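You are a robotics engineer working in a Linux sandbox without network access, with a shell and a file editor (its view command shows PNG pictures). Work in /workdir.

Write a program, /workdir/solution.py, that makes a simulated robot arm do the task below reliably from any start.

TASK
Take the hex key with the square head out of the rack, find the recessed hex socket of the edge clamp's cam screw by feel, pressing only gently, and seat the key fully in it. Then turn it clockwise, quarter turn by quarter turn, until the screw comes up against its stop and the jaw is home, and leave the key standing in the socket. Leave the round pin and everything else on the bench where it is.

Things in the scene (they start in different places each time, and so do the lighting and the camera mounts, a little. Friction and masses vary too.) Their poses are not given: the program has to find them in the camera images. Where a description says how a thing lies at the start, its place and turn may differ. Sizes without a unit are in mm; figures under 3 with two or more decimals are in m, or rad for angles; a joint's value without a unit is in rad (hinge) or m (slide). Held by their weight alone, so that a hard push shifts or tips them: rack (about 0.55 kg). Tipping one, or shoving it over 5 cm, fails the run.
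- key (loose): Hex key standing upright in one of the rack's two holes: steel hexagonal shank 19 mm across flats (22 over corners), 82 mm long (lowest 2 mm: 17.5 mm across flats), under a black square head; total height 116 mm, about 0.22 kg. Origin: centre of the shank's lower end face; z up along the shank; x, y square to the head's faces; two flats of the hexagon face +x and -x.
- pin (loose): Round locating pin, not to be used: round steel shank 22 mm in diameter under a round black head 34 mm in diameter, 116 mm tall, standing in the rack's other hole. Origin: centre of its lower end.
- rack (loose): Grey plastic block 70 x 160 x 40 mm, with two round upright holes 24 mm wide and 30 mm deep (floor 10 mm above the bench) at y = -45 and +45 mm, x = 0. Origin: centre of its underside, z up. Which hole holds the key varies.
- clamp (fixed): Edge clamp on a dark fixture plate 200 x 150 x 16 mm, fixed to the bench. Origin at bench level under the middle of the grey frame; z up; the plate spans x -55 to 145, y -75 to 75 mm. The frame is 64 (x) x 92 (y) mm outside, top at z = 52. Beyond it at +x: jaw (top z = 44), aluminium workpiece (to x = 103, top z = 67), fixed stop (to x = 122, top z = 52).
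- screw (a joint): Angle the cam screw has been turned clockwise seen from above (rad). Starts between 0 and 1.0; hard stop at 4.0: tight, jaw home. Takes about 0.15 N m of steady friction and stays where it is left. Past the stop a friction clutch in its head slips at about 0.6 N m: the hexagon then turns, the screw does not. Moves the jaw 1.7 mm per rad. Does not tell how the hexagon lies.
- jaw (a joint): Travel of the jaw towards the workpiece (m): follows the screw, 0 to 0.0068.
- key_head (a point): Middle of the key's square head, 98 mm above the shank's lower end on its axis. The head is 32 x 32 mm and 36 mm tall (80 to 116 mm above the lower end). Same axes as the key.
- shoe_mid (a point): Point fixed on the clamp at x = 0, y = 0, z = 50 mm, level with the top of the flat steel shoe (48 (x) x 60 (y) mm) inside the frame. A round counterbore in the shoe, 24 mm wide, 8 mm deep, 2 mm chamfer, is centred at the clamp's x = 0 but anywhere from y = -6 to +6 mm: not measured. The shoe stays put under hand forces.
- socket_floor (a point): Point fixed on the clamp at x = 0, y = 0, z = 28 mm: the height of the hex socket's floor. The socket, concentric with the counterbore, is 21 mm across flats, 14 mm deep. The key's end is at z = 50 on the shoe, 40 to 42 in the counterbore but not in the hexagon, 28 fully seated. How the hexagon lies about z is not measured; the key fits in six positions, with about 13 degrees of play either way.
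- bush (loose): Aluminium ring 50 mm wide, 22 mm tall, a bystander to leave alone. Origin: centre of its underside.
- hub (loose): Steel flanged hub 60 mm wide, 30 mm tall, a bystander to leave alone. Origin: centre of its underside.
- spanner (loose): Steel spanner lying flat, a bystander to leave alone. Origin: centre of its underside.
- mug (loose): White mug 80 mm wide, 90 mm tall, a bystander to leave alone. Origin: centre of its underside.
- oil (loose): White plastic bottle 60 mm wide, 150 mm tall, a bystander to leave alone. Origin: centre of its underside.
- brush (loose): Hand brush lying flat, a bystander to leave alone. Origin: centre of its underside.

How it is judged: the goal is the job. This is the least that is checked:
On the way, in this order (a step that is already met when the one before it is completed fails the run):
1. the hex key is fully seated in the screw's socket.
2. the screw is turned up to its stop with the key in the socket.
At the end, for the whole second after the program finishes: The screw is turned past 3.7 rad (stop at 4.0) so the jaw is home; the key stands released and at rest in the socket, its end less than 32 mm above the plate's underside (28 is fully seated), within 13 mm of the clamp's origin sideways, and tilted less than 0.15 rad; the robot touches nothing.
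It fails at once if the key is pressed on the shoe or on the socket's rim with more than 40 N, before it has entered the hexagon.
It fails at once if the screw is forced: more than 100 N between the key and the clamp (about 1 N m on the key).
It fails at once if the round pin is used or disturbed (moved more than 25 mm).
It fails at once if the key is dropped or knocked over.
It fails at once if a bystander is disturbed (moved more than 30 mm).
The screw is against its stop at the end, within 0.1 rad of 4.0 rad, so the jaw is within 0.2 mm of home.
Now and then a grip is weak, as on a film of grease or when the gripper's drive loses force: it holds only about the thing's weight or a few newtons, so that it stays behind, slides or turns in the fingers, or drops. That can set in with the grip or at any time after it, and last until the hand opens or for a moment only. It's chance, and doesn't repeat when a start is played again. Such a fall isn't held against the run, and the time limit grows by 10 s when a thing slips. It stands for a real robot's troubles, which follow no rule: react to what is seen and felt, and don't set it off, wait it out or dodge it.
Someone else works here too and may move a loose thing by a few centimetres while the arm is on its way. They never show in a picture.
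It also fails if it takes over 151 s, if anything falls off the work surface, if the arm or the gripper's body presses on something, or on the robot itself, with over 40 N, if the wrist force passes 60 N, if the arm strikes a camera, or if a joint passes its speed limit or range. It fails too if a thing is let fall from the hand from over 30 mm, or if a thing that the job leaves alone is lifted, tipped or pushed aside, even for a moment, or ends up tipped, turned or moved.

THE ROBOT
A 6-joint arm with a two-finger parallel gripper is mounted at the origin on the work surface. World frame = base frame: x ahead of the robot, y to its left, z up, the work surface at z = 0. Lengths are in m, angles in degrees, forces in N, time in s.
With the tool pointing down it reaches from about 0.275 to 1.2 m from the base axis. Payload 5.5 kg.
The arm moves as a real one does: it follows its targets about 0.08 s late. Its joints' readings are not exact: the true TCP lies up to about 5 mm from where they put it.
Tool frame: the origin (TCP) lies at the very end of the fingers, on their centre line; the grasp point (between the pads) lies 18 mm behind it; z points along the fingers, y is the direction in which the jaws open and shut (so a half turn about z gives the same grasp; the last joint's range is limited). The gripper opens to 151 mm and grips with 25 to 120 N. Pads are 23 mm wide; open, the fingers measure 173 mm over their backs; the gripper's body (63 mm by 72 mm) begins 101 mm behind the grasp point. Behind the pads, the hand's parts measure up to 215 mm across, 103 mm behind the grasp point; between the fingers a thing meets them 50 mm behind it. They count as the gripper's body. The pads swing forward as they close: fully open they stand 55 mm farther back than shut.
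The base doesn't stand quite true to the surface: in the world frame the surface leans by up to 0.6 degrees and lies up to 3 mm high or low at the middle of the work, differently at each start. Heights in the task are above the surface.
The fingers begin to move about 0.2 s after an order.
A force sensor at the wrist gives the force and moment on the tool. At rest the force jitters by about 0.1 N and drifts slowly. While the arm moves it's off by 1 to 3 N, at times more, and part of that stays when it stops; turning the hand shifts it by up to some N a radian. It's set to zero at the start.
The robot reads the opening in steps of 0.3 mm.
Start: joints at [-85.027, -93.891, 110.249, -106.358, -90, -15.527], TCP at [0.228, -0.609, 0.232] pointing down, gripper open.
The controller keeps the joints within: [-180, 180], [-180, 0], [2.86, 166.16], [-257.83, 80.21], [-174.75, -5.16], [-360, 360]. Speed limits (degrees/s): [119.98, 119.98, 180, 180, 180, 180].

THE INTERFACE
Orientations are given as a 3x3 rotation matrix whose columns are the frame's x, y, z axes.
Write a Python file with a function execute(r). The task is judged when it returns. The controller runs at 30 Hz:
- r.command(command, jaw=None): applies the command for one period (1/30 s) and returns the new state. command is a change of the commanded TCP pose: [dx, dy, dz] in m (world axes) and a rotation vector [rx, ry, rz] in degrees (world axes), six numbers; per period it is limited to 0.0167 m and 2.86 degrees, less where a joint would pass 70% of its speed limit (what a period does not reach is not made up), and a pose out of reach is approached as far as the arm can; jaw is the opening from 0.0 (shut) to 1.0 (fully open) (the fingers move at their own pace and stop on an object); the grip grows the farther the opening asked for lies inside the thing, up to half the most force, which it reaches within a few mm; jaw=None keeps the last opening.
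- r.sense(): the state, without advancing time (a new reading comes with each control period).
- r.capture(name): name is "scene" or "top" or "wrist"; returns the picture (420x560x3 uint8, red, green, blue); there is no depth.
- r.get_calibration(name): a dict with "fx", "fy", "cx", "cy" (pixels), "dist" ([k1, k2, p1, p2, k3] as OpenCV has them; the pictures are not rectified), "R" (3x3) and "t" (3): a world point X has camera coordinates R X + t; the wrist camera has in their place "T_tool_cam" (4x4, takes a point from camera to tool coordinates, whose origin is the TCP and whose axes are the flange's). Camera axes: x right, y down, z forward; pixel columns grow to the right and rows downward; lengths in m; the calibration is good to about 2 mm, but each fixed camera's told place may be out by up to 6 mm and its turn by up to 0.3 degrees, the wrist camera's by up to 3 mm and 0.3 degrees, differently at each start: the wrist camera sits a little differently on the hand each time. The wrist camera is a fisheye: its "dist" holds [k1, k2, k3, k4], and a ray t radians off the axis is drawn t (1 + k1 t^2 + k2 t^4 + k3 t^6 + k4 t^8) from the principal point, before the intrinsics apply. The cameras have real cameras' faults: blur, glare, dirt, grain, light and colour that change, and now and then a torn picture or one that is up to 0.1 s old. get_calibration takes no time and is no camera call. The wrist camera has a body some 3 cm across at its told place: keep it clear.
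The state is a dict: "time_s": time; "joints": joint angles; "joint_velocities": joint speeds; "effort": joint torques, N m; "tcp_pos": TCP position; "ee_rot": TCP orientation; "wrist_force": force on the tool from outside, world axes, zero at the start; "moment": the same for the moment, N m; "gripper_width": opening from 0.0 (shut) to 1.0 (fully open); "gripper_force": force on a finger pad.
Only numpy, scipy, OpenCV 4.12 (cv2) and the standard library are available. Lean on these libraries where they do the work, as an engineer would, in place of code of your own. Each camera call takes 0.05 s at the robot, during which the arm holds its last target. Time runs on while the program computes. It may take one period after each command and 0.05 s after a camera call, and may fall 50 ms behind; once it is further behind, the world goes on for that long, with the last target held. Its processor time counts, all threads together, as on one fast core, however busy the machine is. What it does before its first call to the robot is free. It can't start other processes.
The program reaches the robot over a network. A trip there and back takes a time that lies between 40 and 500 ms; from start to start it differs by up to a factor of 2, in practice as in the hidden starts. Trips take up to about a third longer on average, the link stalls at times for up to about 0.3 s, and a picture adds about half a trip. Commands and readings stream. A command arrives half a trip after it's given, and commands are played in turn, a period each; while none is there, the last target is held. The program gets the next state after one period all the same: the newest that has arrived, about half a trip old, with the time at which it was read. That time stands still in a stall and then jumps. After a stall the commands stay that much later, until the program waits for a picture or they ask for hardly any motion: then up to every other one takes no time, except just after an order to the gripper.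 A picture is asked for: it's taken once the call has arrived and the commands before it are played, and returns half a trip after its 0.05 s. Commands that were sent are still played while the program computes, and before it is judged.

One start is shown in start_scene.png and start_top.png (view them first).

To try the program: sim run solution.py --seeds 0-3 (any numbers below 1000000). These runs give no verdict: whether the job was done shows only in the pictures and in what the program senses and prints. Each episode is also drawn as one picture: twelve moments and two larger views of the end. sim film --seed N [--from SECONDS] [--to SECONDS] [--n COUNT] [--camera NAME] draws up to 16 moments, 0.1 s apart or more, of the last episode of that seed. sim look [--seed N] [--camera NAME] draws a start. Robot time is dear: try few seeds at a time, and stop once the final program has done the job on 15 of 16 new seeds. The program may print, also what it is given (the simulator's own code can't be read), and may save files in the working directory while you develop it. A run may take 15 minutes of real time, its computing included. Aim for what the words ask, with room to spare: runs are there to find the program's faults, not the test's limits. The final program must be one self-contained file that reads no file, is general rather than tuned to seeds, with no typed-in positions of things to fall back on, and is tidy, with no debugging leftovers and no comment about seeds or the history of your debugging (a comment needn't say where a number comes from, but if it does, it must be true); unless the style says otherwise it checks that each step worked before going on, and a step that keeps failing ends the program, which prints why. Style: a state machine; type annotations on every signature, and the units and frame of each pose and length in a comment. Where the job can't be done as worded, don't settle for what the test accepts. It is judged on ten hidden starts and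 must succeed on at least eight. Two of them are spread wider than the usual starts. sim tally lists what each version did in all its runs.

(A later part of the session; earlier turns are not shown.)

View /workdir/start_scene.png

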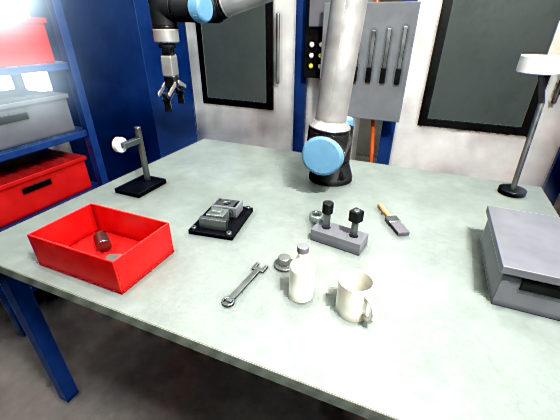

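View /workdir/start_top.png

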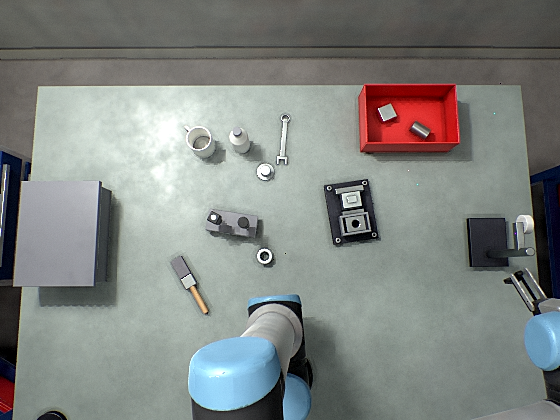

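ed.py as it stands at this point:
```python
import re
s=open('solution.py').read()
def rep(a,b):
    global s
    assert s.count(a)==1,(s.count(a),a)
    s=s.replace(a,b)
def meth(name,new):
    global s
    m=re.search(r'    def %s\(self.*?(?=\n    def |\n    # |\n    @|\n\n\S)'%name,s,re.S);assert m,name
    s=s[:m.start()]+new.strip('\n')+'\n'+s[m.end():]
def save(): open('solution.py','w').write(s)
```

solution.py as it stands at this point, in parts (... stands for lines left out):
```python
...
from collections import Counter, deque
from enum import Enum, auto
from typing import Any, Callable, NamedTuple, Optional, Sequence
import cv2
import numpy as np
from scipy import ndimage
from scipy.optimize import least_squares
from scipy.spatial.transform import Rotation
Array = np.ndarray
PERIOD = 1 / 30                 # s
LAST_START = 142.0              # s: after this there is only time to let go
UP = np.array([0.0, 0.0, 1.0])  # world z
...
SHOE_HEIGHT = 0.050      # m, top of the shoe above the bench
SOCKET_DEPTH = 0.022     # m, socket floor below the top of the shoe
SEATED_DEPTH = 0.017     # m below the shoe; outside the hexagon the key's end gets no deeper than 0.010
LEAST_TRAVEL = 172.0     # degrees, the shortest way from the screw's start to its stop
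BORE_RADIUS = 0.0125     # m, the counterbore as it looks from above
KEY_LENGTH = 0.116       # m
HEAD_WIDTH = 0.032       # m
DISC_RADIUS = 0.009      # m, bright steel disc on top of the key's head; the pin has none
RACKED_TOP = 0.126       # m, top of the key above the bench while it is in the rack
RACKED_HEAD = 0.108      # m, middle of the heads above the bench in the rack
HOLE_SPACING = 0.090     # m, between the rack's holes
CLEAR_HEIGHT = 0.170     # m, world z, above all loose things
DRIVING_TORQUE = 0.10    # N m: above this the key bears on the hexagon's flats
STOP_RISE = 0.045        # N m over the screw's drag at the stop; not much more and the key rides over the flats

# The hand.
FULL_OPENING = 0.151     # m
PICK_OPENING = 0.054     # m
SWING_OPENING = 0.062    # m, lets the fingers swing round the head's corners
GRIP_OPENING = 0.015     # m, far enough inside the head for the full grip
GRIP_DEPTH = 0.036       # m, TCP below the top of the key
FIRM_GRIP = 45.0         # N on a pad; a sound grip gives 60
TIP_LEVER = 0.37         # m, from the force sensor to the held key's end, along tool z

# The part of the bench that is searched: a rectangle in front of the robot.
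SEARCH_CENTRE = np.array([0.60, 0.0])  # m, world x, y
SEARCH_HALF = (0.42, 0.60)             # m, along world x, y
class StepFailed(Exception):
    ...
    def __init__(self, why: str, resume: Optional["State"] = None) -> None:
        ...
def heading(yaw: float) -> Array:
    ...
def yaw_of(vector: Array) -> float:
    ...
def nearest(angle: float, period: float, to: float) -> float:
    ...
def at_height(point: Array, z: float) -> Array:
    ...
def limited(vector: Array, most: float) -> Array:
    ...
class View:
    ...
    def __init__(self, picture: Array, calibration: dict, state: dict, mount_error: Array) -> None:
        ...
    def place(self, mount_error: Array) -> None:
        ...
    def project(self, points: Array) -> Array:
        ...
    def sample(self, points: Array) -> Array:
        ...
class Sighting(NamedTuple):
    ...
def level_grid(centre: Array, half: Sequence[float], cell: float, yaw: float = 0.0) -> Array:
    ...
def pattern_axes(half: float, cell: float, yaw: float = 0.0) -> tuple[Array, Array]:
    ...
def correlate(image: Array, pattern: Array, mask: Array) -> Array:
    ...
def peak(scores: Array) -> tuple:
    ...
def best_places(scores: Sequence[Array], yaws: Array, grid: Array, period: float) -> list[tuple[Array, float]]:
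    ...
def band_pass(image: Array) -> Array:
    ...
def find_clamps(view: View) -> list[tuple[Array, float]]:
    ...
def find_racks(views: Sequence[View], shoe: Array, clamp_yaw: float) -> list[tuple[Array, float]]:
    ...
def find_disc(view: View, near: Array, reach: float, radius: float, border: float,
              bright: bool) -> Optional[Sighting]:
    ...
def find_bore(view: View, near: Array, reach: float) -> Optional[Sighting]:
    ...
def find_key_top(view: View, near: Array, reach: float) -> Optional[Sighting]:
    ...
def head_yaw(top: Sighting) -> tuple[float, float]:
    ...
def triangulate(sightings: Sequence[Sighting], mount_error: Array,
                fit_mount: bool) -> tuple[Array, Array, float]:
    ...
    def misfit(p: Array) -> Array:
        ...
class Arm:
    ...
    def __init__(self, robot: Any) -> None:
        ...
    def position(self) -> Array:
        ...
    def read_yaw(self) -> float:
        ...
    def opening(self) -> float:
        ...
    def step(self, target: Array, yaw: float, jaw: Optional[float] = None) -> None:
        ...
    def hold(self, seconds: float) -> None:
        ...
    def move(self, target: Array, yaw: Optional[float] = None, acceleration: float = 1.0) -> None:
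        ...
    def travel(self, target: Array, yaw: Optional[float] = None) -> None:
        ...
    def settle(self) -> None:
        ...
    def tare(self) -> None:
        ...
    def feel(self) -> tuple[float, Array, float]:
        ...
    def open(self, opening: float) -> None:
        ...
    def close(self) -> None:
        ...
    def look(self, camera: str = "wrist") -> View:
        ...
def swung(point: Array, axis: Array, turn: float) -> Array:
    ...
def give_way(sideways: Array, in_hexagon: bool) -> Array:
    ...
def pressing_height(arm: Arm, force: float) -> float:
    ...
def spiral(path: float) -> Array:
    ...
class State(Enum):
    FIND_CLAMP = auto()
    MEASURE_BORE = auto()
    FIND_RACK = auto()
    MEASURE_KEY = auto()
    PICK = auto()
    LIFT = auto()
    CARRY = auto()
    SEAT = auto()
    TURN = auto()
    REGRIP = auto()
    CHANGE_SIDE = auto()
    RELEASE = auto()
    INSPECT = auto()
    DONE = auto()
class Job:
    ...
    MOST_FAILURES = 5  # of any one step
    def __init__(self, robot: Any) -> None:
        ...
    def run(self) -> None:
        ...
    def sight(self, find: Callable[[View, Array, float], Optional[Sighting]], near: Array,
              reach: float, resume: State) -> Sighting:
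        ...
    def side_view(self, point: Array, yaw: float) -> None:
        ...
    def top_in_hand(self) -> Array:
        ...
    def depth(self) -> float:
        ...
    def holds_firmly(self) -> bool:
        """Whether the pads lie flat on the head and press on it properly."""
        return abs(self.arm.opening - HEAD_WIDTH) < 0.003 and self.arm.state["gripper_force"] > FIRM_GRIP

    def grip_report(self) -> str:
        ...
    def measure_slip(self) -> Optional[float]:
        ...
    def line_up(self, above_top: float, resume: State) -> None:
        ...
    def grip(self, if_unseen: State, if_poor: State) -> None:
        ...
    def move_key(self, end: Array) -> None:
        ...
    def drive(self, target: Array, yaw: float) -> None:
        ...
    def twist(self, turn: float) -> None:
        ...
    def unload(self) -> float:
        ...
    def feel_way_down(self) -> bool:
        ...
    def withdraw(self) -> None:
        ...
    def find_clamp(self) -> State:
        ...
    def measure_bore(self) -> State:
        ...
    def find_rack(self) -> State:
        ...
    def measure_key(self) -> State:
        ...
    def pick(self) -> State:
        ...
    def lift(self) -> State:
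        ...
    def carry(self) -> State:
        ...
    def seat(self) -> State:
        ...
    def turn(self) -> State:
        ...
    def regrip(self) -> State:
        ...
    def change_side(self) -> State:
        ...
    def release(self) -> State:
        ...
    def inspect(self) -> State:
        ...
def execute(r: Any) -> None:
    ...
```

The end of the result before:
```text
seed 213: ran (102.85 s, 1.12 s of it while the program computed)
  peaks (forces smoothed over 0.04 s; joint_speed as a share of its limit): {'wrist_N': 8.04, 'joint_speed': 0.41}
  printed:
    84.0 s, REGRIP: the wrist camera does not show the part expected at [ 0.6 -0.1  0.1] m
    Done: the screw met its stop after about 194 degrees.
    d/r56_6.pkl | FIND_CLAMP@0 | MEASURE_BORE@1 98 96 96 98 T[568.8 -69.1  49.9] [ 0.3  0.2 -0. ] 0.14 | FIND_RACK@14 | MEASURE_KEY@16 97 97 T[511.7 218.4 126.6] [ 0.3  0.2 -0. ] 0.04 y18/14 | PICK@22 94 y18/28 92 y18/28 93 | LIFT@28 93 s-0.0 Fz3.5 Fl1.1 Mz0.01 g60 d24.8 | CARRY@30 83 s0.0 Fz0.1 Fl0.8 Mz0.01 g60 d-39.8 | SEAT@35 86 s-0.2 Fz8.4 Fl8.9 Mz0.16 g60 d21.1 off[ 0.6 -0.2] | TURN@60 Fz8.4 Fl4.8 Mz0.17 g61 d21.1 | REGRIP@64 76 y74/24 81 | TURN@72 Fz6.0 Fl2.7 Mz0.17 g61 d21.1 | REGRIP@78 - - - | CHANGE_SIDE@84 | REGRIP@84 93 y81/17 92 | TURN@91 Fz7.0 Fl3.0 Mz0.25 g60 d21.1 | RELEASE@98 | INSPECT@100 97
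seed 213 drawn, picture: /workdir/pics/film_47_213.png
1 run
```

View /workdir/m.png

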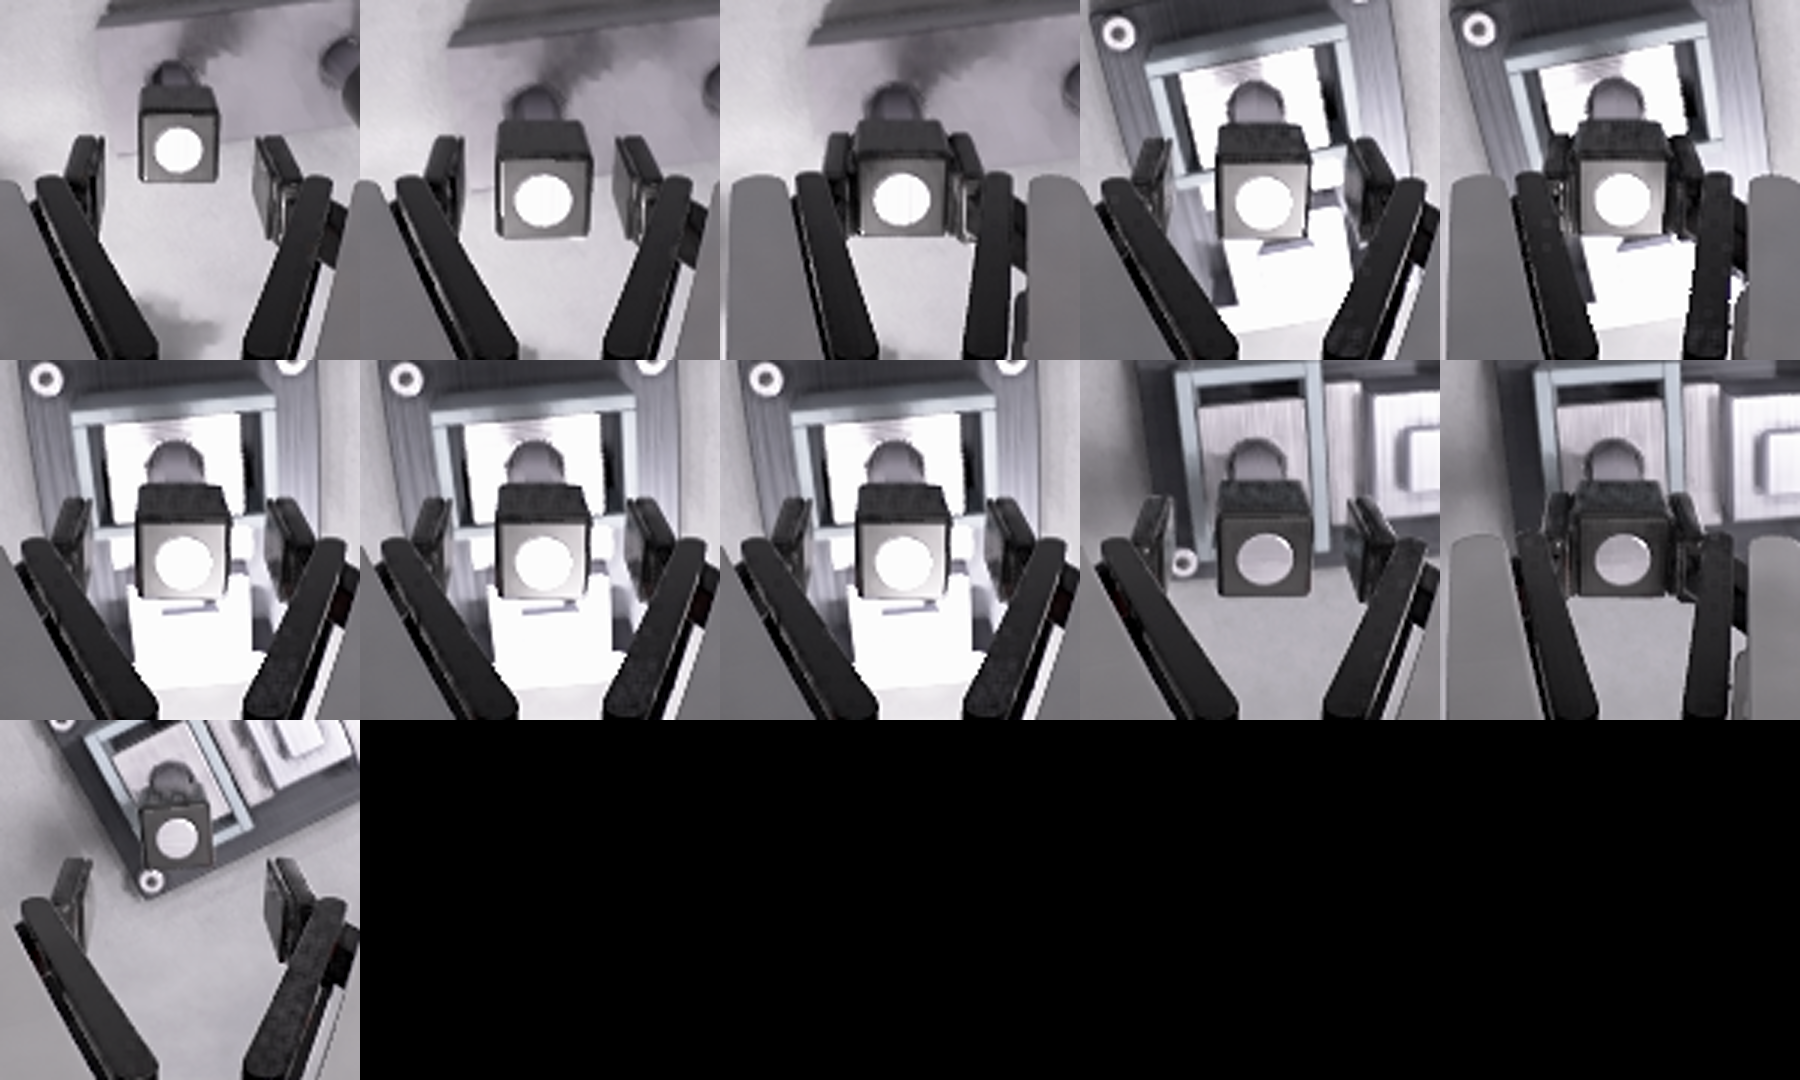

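```bash
cd /workdir; python3 - <<'E'
from ed import *
rep("abs(self.arm.opening - HEAD_WIDTH) < 0.003 and","-0.004 < self.arm.opening - HEAD_WIDTH < 0.003 and")
save()
E
awk 'length>120' solution.py; sed -n '/^class State/,$p' solution.py
```

```text
class State(Enum):
    FIND_CLAMP = auto()
    MEASURE_BORE = auto()
    FIND_RACK = auto()
    MEASURE_KEY = auto()
    PICK = auto()
    LIFT = auto()
    CARRY = auto()
    SEAT = auto()
    TURN = auto()
    REGRIP = auto()
    CHANGE_SIDE = auto()
    RELEASE = auto()
    INSPECT = auto()
    DONE = auto()


class Job:
    """The state machine: each step checks its result and returns the next state."""

    MOST_FAILURES = 5  # of any one step

    def __init__(self, robot: Any) -> None:
        self.arm = Arm(robot)
        self.failures: Counter = Counter()  # by state
        self.clamps: list[tuple[Array, float]] = []  # see find_clamps
        self.bore = np.zeros(3)        # m, world: centre of the counterbore's mouth
        self.clamp_yaw = 0.0
        self.survey: list[View] = []   # wrist views that may show the rack
        self.racks: list[tuple[Array, float]] = []  # see find_racks
        self.key_top = np.zeros(3)     # m, world: middle of the key's top, where it last stood
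        self.key_yaw = 0.0             # tool yaw that is square to the head
        self.held_top = np.zeros(3)    # m, tool frame: middle of the key's top in the hand
        self.turned = 0.0              # degrees the key has driven the screw clockwise
        self.drag: list[float] = []    # N m, the torques felt while it did

    def run(self) -> None:
        """Run the steps until the job is done or one of them keeps failing."""
        steps: dict[State, Callable[[], State]] = {
            State.FIND_CLAMP: self.find_clamp, State.MEASURE_BORE: self.measure_bore,
            State.FIND_RACK: self.find_rack, State.MEASURE_KEY: self.measure_key,
            State.PICK: self.pick, State.LIFT: self.lift, State.CARRY: self.carry,
            State.SEAT: self.seat, State.TURN: self.turn, State.REGRIP: self.regrip,
            State.CHANGE_SIDE: self.change_side, State.RELEASE: self.release, State.INSPECT: self.inspect}
        state = State.FIND_CLAMP
        while state is not State.DONE:
            try:
                if self.arm.state["time_s"] > LAST_START and state not in (State.RELEASE, State.INSPECT):
                    raise StepFailed("time is up")
                state = steps[state]()
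            except StepFailed as failure:
                self.failures[state] += 1
                print(f"{self.arm.state['time_s']:.1f} s, {state.name}: {failure}")
                if failure.resume is None or self.failures[state] >= self.MOST_FAILURES:
                    print("Giving up: the job is not done.")
                    if state in (State.TURN, State.REGRIP, State.CHANGE_SIDE):
                        self.withdraw()
                    return
                state = failure.resume
        print(f"Done: the screw met its stop after about {self.turned:.0f} degrees.")

    # Looking.

    def sight(self, find: Callable[[View, Array, float], Optional[Sighting]], near: Array,
              reach: float, resume: State) -> Sighting:
        """Find a mark within reach (m) of near (m, world) with the wrist camera, allowing for bad pictures."""
        for _ in range(3):
            sighting = find(self.arm.look(), near, reach)
            if sighting is not None:
                return sighting
        raise StepFailed(f"the wrist camera does not show the part expected at {near.round(3)} m", resume)

    def side_view(self, point: Array, yaw: float) -> None:
        """Put the wrist camera well to the side of where it is when the tool is over point (m, world)."""
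        places = [point - 0.07 * heading(yaw) + side * 0.12 * heading(yaw + 90) + 0.13 * UP for side in (1, -1)]
        place = min(places, key=lambda p: abs(np.hypot(p[0], p[1]) - 0.65))  # m, world: the easier to reach
        self.arm.travel(at_height(place * max(1.0, 0.38 / np.hypot(place[0], place[1])), place[2]), yaw)

    def top_in_hand(self) -> Array:
        """Where the top of the held key is (m, world) if it has not slipped."""
        return self.arm.state["tcp_pos"] + self.arm.state["ee_rot"] @ self.held_top

    def depth(self) -> float:
        """How far the held key's end is below the top of the shoe (m)."""
        return float(self.bore[2] - self.top_in_hand()[2] + KEY_LENGTH)

    def holds_firmly(self) -> bool:
        """Whether the pads lie flat on the head and press on it properly."""
        return -0.004 < self.arm.opening - HEAD_WIDTH < 0.003 and self.arm.state["gripper_force"] > FIRM_GRIP

    def grip_report(self) -> str:
        """The grip, in words."""
        return f"{self.arm.state['gripper_force']:.0f} N at {self.arm.opening * 1000:.1f} mm"

    def measure_slip(self) -> Optional[float]:
        """How far the key is seen to have slid down in the fingers (m), which is then allowed for.

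        None if the fingers have closed on nothing.
        """
        slips: list[float] = []
        for _ in range(4):
            view = self.arm.look()
            if self.arm.opening < HEAD_WIDTH - 0.004:
                return None
            expected = self.top_in_hand()
            top = find_key_top(view, expected, 0.018)
            if top is None:
                continue
            ray, tool_x = top.point - view.origin, self.arm.state["ee_rot"][:, 0]
            seen = view.origin + ray * ((expected - view.origin) @ tool_x) / (ray @ tool_x)
            slip = float(expected[2] - seen[2])
            if any(abs(slip - other) < 0.0015 for other in [0.0, *slips]):
                self.held_top[2] += slip
                return slip
            slips.append(slip)
        return 0.0

    # Handling the key.

    def line_up(self, above_top: float, resume: State) -> None:
        """Centre the open hand on the standing key, the TCP above_top (m) over its top, square to its head."""
        arm = self.arm
        for _ in range(4):
            arm.move(self.key_top + above_top * UP, self.key_yaw)
            top = self.sight(find_key_top, self.key_top, 0.012, resume)
            self.key_top, self.key_yaw = top.point, nearest(head_yaw(top)[0], 90, arm.yaw)
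            if np.linalg.norm((self.key_top - arm.target)[:2]) < 0.002 and abs(self.key_yaw - arm.yaw) < 5:
                arm.move(self.key_top + above_top * UP, self.key_yaw)
                return
        raise StepFailed("the hand does not come into line with the key", resume)

    def grip(self, if_unseen: State, if_poor: State) -> None:
        """Close on the head and note where the key is in the hand."""
        arm = self.arm
        arm.tare()
        arm.close()
        top = self.sight(find_key_top, self.key_top, 0.006, if_unseen)
        if not self.holds_firmly():
            raise StepFailed(f"the grip is poor: {self.grip_report()}", if_poor)
        self.held_top = (top.point - arm.state["tcp_pos"]) @ arm.state["ee_rot"]

    def move_key(self, end: Array) -> None:
        """Bring the held key's lower end to a point (m, world) without jolting it."""
        self.arm.move(end + KEY_LENGTH * UP - self.arm.state["ee_rot"] @ self.held_top, acceleration=0.6)

    def drive(self, target: Array, yaw: float) -> None:
        """Command a TCP position (m, world) and yaw for one period, and count what the screw turns."""
        arm = self.arm
        before = arm.read_yaw
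        arm.step(target, yaw)
        torque = arm.feel()[2]
        if torque > DRIVING_TORQUE and arm.read_yaw < before - 0.02:
            self.turned += before - arm.read_yaw
            self.drag.append(torque)

    def twist(self, turn: float) -> None:
        """Turn the key anticlockwise about the socket for one period, yielding to any side load."""
        arm = self.arm
        self.drive(swung(arm.target, self.bore, turn) + give_way(arm.feel()[1], True), arm.yaw + turn)

    def unload(self) -> float:
        """Turn back within the socket's play, not dragging the screw; returns the highest torque felt."""
        torques = []
        for _ in range(round(1.0 / PERIOD)):
            torques.append(self.arm.feel()[2])
            if torques[-1] < -0.07:
                break
            self.twist(6 * PERIOD)
        return max(torques)

    def feel_way_down(self) -> bool:
        """Lower the key gently; where it is held up, slide it round and twist it until it sinks further.

        True if twisting has met the hexagon's flats and the key, freed from them, sinks no further.
        """
        arm = self.arm
        centre = arm.target.copy()        # m, world: TCP about which the search circles
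        ledge = self.depth()              # m below the shoe: where the key last sank to
        path = 0.0                        # m travelled along the spiral
        free_yaw: Optional[float] = None  # tool yaw within the hexagon's play, once its flats are felt
        resting = searching = 0.0         # s
        for _ in range(round(40 / PERIOD)):
            upward, sideways, torque = arm.feel()
            depth, turn = self.depth(), 0.0
            force = 3.5 if free_yaw is None else 6.0
            if not self.holds_firmly():
                force = 2.6  # little more than the key's weight, which needs no grip
            held_up = upward > 0.5 * force
            if depth > ledge + 0.0003 or (path > 0 and upward < 0.2 * force):
                centre = arm.position if path > 0 else centre
                ledge, path, resting = depth, 0.0, 0.0
            if free_yaw is not None:
                turn = min(free_yaw - arm.yaw, 25 * PERIOD)
                resting += PERIOD if held_up and torque < 0.05 else 0.0
            elif torque > 0.07:
                free_yaw, path = arm.read_yaw + 7, 0.0
            elif held_up:
                searching += PERIOD
                if depth > 0.0025:
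                    path, turn = (path + 0.0015 * PERIOD) % 0.012, -14 * PERIOD
                else:
                    path += 0.004 * PERIOD
            if resting > 0.7 or searching > 12 or depth > SOCKET_DEPTH + 0.008:
                break
            centre = swung(centre, self.bore, turn) + give_way(sideways, depth > SEATED_DEPTH)
            shift = limited(at_height(centre + spiral(path) - arm.target, 0.0), 0.008 * PERIOD)
            self.drive(at_height(arm.target + shift, pressing_height(arm, force)), arm.yaw + turn)
        return resting > 0.7

    def withdraw(self) -> None:
        """Let go of the seated key and raise the hand clear of it."""
        self.arm.open(SWING_OPENING)
        self.arm.move(self.arm.target + 0.08 * UP)

    # The steps.

    def find_clamp(self) -> State:
        """Find the clamp roughly in the top camera."""
        self.clamps = find_clamps(self.arm.look("top"))
        if not self.clamps:
            raise StepFailed("the top camera does not show the clamp", State.FIND_CLAMP)
        return State.MEASURE_BORE

    def measure_bore(self) -> State:
        """View the counterbore from several sides, which also shows how the wrist camera sits."""
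        arm = self.arm
        arm.step(arm.target, arm.yaw, SWING_OPENING / FULL_OPENING)
        arm.move(at_height(arm.target, 0.28))
        first_yaw = 45.0 * (self.failures[State.MEASURE_BORE] % 3)  # a retry sees it in other light
        for shoe, clamp_yaw in self.clamps:
            self.side_view(shoe, first_yaw)
            first = find_bore(arm.look(), shoe, 0.03) or find_bore(arm.look(), shoe, 0.03)
            if first is not None:
                break
        else:
            raise StepFailed("no counterbore where the clamp seems to be", State.MEASURE_BORE)
        sightings = [first]
        for yaw in (0.0, 90.0, 180.0):
            arm.travel(first.point + 0.06 * UP, first_yaw + yaw)
            sightings.append(self.sight(find_bore, first.point, 0.015, State.MEASURE_BORE))
        bore, mount_error, misfit = triangulate(sightings, arm.mount_error, fit_mount=True)
        if misfit > 1.5:
            raise StepFailed(f"the views of the counterbore differ by {misfit:.1f} pixels", State.MEASURE_BORE)
        self.bore, self.clamp_yaw, arm.mount_error = bore, clamp_yaw, mount_error
        self.survey = [sighting.view for sighting in sightings]
        return State.FIND_RACK

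    def find_rack(self) -> State:
        """Find the rack roughly, from all cameras together."""
        views = [*self.survey, self.arm.look("top"), self.arm.look("scene")]
        self.racks = find_racks(views, self.bore, self.clamp_yaw)
        return State.MEASURE_KEY

    def measure_key(self) -> State:
        """Tell the key from the pin and measure where its top is, from two sides."""
        arm = self.arm
        arm.open(PICK_OPENING)
        retries = self.failures[State.MEASURE_KEY] + self.failures[State.PICK]
        side = 0.0 if retries % 2 else 180.0  # a retry sees it in other light
        for rack, rack_yaw in self.racks:
            yaw = nearest(rack_yaw + 90, 180, side)  # the fingers open along the rack
            self.side_view(rack, yaw)
            first = find_key_top(arm.look(), rack, 0.12) or find_key_top(arm.look(), rack, 0.12)
            if first is not None:
                break
        else:
            raise StepFailed("no key where the rack seems to be", State.FIND_RACK)
        arm.travel(first.point + 0.06 * UP)
        second = self.sight(find_key_top, first.point, 0.05, State.MEASURE_KEY)
        self.key_top, _, misfit = triangulate([first, second], arm.mount_error, fit_mount=False)
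        if misfit > 1.5 or abs(self.key_top[2] - RACKED_TOP - self.bore[2] + SHOE_HEIGHT) > 0.010:
            raise StepFailed("the key is not in the same place in both views", State.MEASURE_KEY)
        key_yaw, squareness = head_yaw(second)
        if squareness < 1.5:
            raise StepFailed("the head that was found is not square", State.FIND_RACK)
        self.key_yaw = nearest(key_yaw, 90, yaw)
        return State.PICK

    def pick(self) -> State:
        """Grip the key in the rack, with a last look from just above it in case it has been moved."""
        self.arm.open(PICK_OPENING)
        self.line_up(0.008, State.MEASURE_KEY)
        self.line_up(-GRIP_DEPTH, State.MEASURE_KEY)
        self.grip(State.MEASURE_KEY, State.PICK)
        return State.LIFT

    def lift(self) -> State:
        """Raise the key part of the way out of its hole and see that it comes along."""
        arm = self.arm
        start, rise = arm.target, 0.015  # m, world
        arm.move(start + rise * UP, acceleration=0.4)
        slip = self.measure_slip()
        if slip is None or slip > 0.002 or not self.holds_firmly():
            arm.move(start + (rise if slip is None else np.clip(slip + 0.001, 0.001, rise)) * UP)
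            raise StepFailed(f"the key is not held fast: {self.grip_report()}", State.PICK)
        return State.CARRY

    def carry(self) -> State:
        """Bring the key's end to just above the counterbore, allowing for any slip on the way."""
        self.move_key(at_height(self.top_in_hand(), CLEAR_HEIGHT))
        if self.arm.opening > HEAD_WIDTH - 0.004:
            self.move_key(at_height(self.bore, CLEAR_HEIGHT))
            self.move_key(self.bore + (GRIP_DEPTH + 0.004) * UP)
        if self.measure_slip() is None:
            raise StepFailed("the key has dropped from the hand; looking for it in the rack", State.MEASURE_KEY)
        self.move_key(self.bore + 0.004 * UP)
        return State.SEAT

    def seat(self) -> State:
        """Feel the key into the socket, and see that it is the key that went down and not just the hand."""
        arm = self.arm
        if self.depth() < -0.002:
            arm.tare()
        at_rest = self.feel_way_down()
        if self.measure_slip() is None:
            raise StepFailed("the key has dropped from the hand")
        if self.depth() < SEATED_DEPTH:
            why = f"the key is only {self.depth() * 1000:.0f} mm in"
            if not at_rest:
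                arm.move(arm.target + 0.001 * UP)
                arm.move(swung(arm.target, self.bore, self.key_yaw - arm.yaw), self.key_yaw)
            raise StepFailed(why, State.SEAT)
        self.key_top = self.top_in_hand()
        unslipped = abs(self.held_top[2] + GRIP_DEPTH) < 0.004
        return State.TURN if at_rest and unslipped and self.holds_firmly() else State.REGRIP

    def turn(self) -> State:
        """Make a quarter turn clockwise, creeping where the stop may come and halting as the torque rises."""
        arm = self.arm
        self.key_yaw = arm.yaw
        goal, turned_before = arm.yaw - 90, self.turned
        speed = 0.0  # degrees/s
        tight = 0    # periods of raised torque
        for _ in range(round(30 / PERIOD)):
            torque, lead = arm.feel()[2], arm.read_yaw - arm.yaw
            if not self.holds_firmly():
                raise StepFailed(f"the grip has weakened: {self.grip_report()}", State.REGRIP)
            if torque < 0.05 and self.turned > turned_before + 5 and arm.state["joint_velocities"][5] > 3:
                raise StepFailed("the key has stopped driving the screw", State.REGRIP)
            if self.turned > LEAST_TRAVEL - 10:
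                threshold = float(np.median(self.drag[-90:])) + STOP_RISE
                tight = tight + 1 if torque > threshold else 0
                if tight > 1:
                    if self.unload() < threshold + 0.015:
                        raise StepFailed("the torque rose too little for the stop", State.REGRIP)
                    return State.RELEASE
            elif torque > 0.45:
                raise StepFailed("the screw is stiff well before its stop", State.REGRIP)
            if arm.read_yaw < goal + 0.3 or arm.state["time_s"] > LAST_START:
                break
            creep = self.turned + lead > LEAST_TRAVEL - 6
            speed = min(speed + 90 * PERIOD, 5.0 if creep else 35.0)
            self.twist(0.0 if creep and lead > 3.0 else max(goal - arm.yaw, -speed * PERIOD))
        self.unload()
        if self.turned < turned_before + 30 or self.turned > 360:
            raise StepFailed("the screw has not followed the key to a stop", State.REGRIP)
        return State.REGRIP

    def regrip(self) -> State:
        """Let go, swing the hand back a quarter turn and take the head by its other two faces."""
        arm = self.arm
        arm.open(SWING_OPENING)
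        self.key_top = at_height(arm.target, self.key_top[2])
        self.key_yaw = nearest(arm.yaw, 90, self.key_yaw)
        self.line_up(-GRIP_DEPTH, State.CHANGE_SIDE)
        self.grip(State.CHANGE_SIDE, State.REGRIP)
        return State.TURN

    def change_side(self) -> State:
        """Choose a grip a quarter turn round, from where the camera meets other reflections."""
        self.key_yaw = self.arm.yaw + (-90 if self.arm.yaw > 0 else 90)
        return State.REGRIP

    def release(self) -> State:
        """Leave the key in the socket."""
        self.withdraw()
        return State.INSPECT

    def inspect(self) -> State:
        """See that the key stands straight in the socket."""
        if self.failures[State.INSPECT]:
            self.arm.move(self.arm.target, self.arm.yaw - 45)  # a retry sees it in other light
        top = self.sight(find_key_top, at_height(self.bore, self.key_top[2]), 0.025, State.INSPECT)
        if np.linalg.norm((top.point - self.bore)[:2]) > 0.008:
            raise StepFailed("the key does not stand straight", State.INSPECT)
        return State.DONE


def execute(r: Any) -> None:
    """Do the job with the robot r."""
    cv2.setNumThreads(1)
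    Job(r).run()
```

```bash
cd /workdir; python3 - <<'E'
from ed import *
rep("self.arm.opening < HEAD_WIDTH - 0.004","self.arm.opening < EMPTY_OPENING")
rep("self.arm.opening > HEAD_WIDTH - 0.004","self.arm.opening > EMPTY_OPENING")
rep("GRIP_DEPTH = ","EMPTY_OPENING = 0.025    # m: fingers closer than this have lost the head\nGRIP_DEPTH = ")
rep("expected = self.top_in_hand()\n","expected = self.top_in_hand()  # m, world\n")
rep("/ (ray @ tool_x)\n","/ (ray @ tool_x)  # m, world\n")
save()
E
md5sum solution.py; sim run solution.py --seeds 300-307 | grep -v drawn
```

View /workdir/pics/part_0_205.png

```text
81c9c3be2379a2abe5e0ca42482baf63  solution.py
seed 300: ran (86.8 s, 1.13 s of it while the program computed)
  peaks (forces smoothed over 0.04 s; joint_speed as a share of its limit): {'wrist_N': 11.7, 'joint_speed': 0.49}
  printed:
    71.8 s, REGRIP: the grip is poor: 11 N at 31.6 mm
    Done: the screw met its stop after about 192 degrees.
seed 301: ran (100.67 s, 1.2 s of it while the program computed)
  peaks (forces smoothed over 0.04 s; joint_speed as a share of its limit): {'wrist_N': 11.41, 'joint_speed': 0.41}
  printed:
    Done: the screw met its stop after about 196 degrees.
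seed 302: ran (98.77 s, 1.0 s of it while the program computed)
  peaks (forces smoothed over 0.04 s; joint_speed as a share of its limit): {'wrist_N': 11.63, 'joint_speed': 0.42}
  printed:
    Done: the screw met its stop after about 227 degrees.
seed 303: ran (105.33 s, 1.03 s of it while the program computed)
  peaks (forces smoothed over 0.04 s; joint_speed as a share of its limit): {'wrist_N': 11.49, 'joint_speed': 0.41}
  printed:
    Done: the screw met its stop after about 234 degrees.
seed 304: ran (98.27 s, 1.05 s of it while the program computed)
  peaks (forces smoothed over 0.04 s; joint_speed as a share of its limit): {'wrist_N': 10.48, 'joint_speed': 0.41}
  printed:
    Done: the screw met its stop after about 197 degrees.
seed 305: ran (100.15 s, 1.23 s of it while the program computed)
  peaks (forces smoothed over 0.04 s; joint_speed as a share of its limit): {'wrist_N': 9.54, 'joint_speed': 0.41}
  printed:
    26.2 s, PICK: the grip is poor: 24 N at 31.4 mm
    68.7 s, REGRIP: the grip is poor: 17 N at 31.6 mm
    Done: the screw met its stop after about 207 degrees.
seed 306: ran (87.97 s, 1.33 s of it while the program computed)
  peaks (forces smoothed over 0.04 s; joint_speed as a share of its limit): {'wrist_N': 9.6, 'joint_speed': 0.41}
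  printed:
    Done: the screw met its stop after about 194 degrees.
seed 307: ran (106.48 s, 1.27 s of it while the program computed)
  peaks (forces smoothed over 0.04 s; joint_speed as a share of its limit): {'wrist_N': 10.74, 'joint_speed': 0.41}
  printed:
    Done: the screw met its stop after about 236 degrees.
8 run
```

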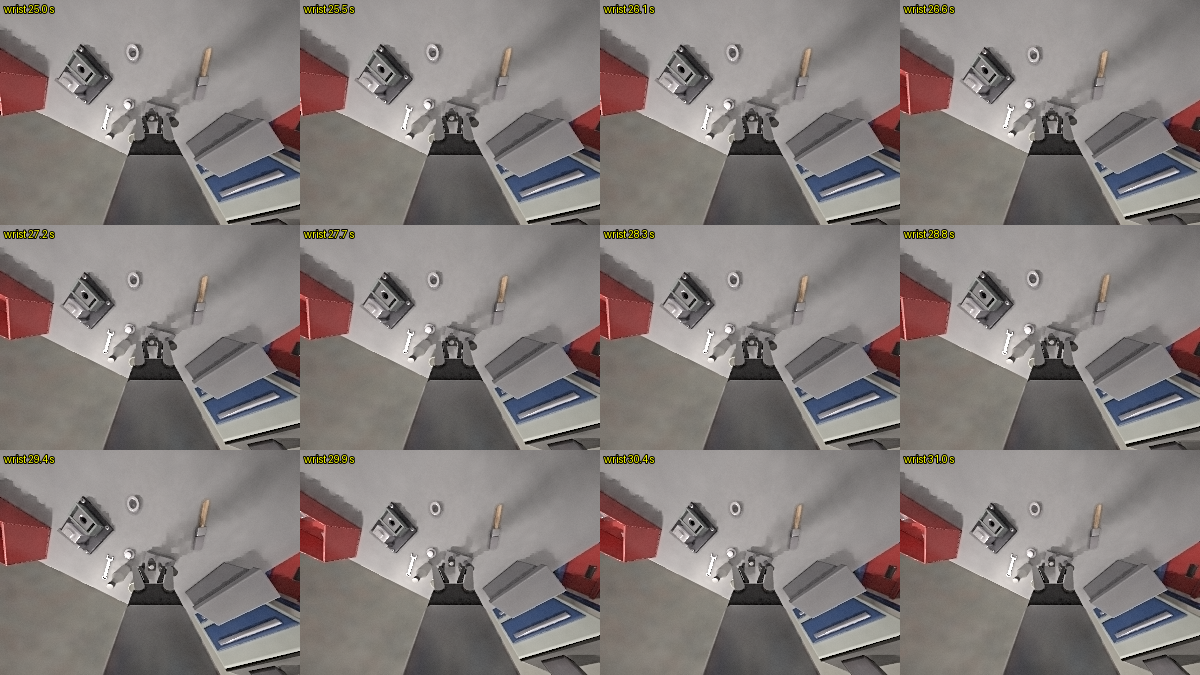

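```bash
cd /workdir; sim run solution.py --seeds 308-315 | grep -v drawn; md5sum solution.py; sim tally | tail -15; python3 - <<'E'
import cv2,glob,numpy as np
T=[]
for s in range(300,316):
    I=cv2.imread(glob.glob(f'pics/film_*_{s}.png')[0])
    T.append(cv2.resize(np.hstack([I[70:200,85:245],I[520:650,985:1145]]),None,fx=1.5,fy=1.5,interpolation=cv2.INTER_CUBIC))
cv2.imwrite('m.png',np.vstack([np.hstack(T[i:i+4]) for i in range(0,16,4)]))
E
```

View /workdir/m.png

```text
seed 308: ran (96.56 s, 1.06 s of it while the program computed)
  peaks (forces smoothed over 0.04 s; joint_speed as a share of its limit): {'wrist_N': 10.7, 'joint_speed': 0.41}
  printed:
    Done: the screw met its stop after about 237 degrees.
seed 309: ran (89.93 s, 0.96 s of it while the program computed)
  peaks (forces smoothed over 0.04 s; joint_speed as a share of its limit): {'wrist_N': 10.95, 'joint_speed': 0.41}
  printed:
    Done: the screw met its stop after about 190 degrees.
seed 310: ran (131.87 s, 1.23 s of it while the program computed)
  peaks (forces smoothed over 0.04 s; joint_speed as a share of its limit): {'wrist_N': 13.53, 'joint_speed': 0.41}
  printed:
    60.4 s, SEAT: the key is only 10 mm in
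    Done: the screw met its stop after about 225 degrees.
seed 311: ran (87.93 s, 1.19 s of it while the program computed)
  peaks (forces smoothed over 0.04 s; joint_speed as a share of its limit): {'wrist_N': 13.88, 'joint_speed': 0.41}
  printed:
    Done: the screw met its stop after about 193 degrees.
seed 312: ran (90.82 s, 1.07 s of it while the program computed)
  peaks (forces smoothed over 0.04 s; joint_speed as a share of its limit): {'wrist_N': 10.16, 'joint_speed': 0.41}
  printed:
    Done: the screw met its stop after about 228 degrees.
seed 313: ran (89.47 s, 1.07 s of it while the program computed)
  peaks (forces smoothed over 0.04 s; joint_speed as a share of its limit): {'wrist_N': 12.74, 'joint_speed': 0.41}
  printed:
    Done: the screw met its stop after about 222 degrees.
seed 314: ran (87.35 s, 1.11 s of it while the program computed)
  peaks (forces smoothed over 0.04 s; joint_speed as a share of its limit): {'wrist_N': 11.14, 'joint_speed': 0.41}
  printed:
    66.2 s, TURN: the grip has weakened: 23 N at 31.4 mm
    Done: the screw met its stop after about 207 degrees.
seed 315: ran (85.5 s, 1.1 s of it while the program computed)
  peaks (forces smoothed over 0.04 s; joint_speed as a share of its limit): {'wrist_N': 8.97, 'joint_speed': 0.41}
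  printed:
    Done: the screw met its stop after about 201 degrees.
8 run
81c9c3be2379a2abe5e0ca42482baf63  solution.py
version 1, p0.py: 1 runs, on seeds 0; peak wrist force 1 N, highest fall 0 mm, largest shift of a thing to be left alone 0 mm
version 2, p1.py: 1 runs, on seeds 0; peak wrist force 2 N, highest fall 0 mm, largest shift of a thing to be left alone 0 mm
version 3, p2.py: 1 runs, on seeds 0; peak wrist force 8 N, highest fall 0 mm, largest shift of a thing to be left alone 0 mm
version 4, dev.py: 3 runs, on seeds 0-2; peak wrist force 13 N, highest fall 0 mm, largest shift of a thing to be left alone 0 mm
version 5, dev.py: 6 runs, on seeds 2-7; peak wrist force 14 N, highest fall 0 mm, largest shift of a thing to be left alone 0 mm
version 6, dev.py: 6 runs, on seeds 8-13; peak wrist force 13 N, highest fall 0 mm, largest shift of a thing to be left alone 0 mm
version 7, dev.py: 3 runs, on seeds 8-10; peak wrist force 12 N, highest fall 12 mm, largest shift of a thing to be left alone 0 mm
version 8, solution.py: 8 runs, on seeds 100-107; peak wrist force 14 N, highest fall 0 mm, largest shift of a thing to be left alone 0 mm
version 9, p3.py: 1 runs, on seeds 102; peak wrist force 0 N, highest fall 0 mm, largest shift of a thing to be left alone 0 mm
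version 10, solution.py: 16 runs, on seeds 200-215; peak wrist force 14 N, highest fall 0 mm, largest shift of a thing to be left alone 1 mm
version 11, dev.py: 1 runs, on seeds 213; peak wrist force 8 N, highest fall 0 mm, largest shift of a thing to be left alone 0 mm
version 12, solution.py as it stands: 16 runs, on seeds 300-315; peak wrist force 14 N, highest fall 0 mm, largest shift of a thing to be left alone 0 mm
```

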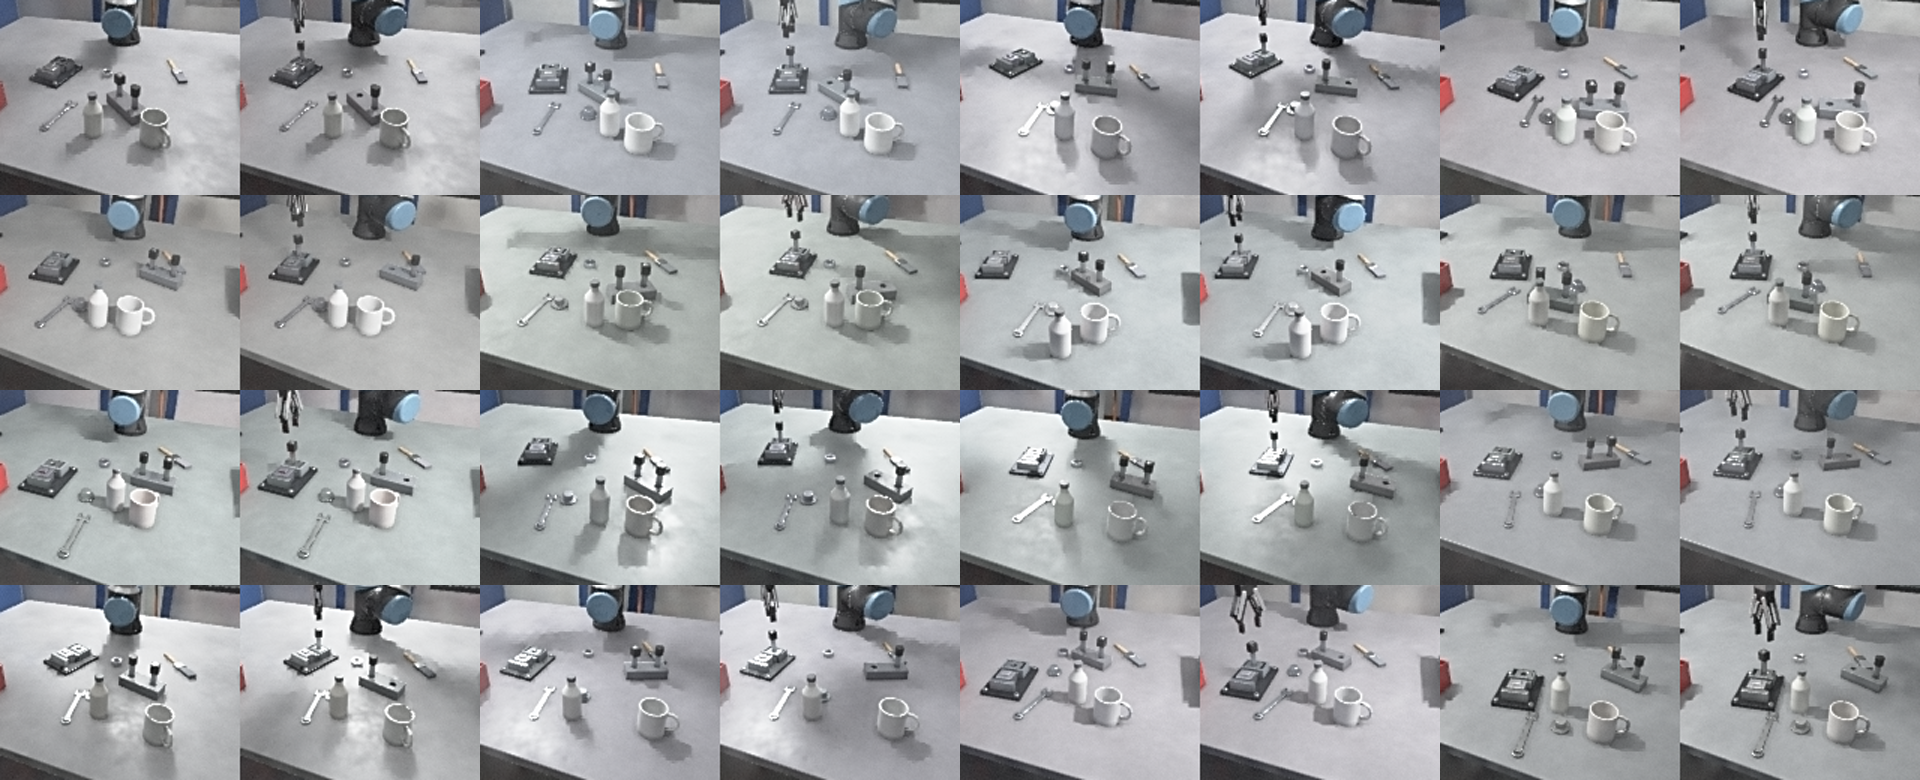

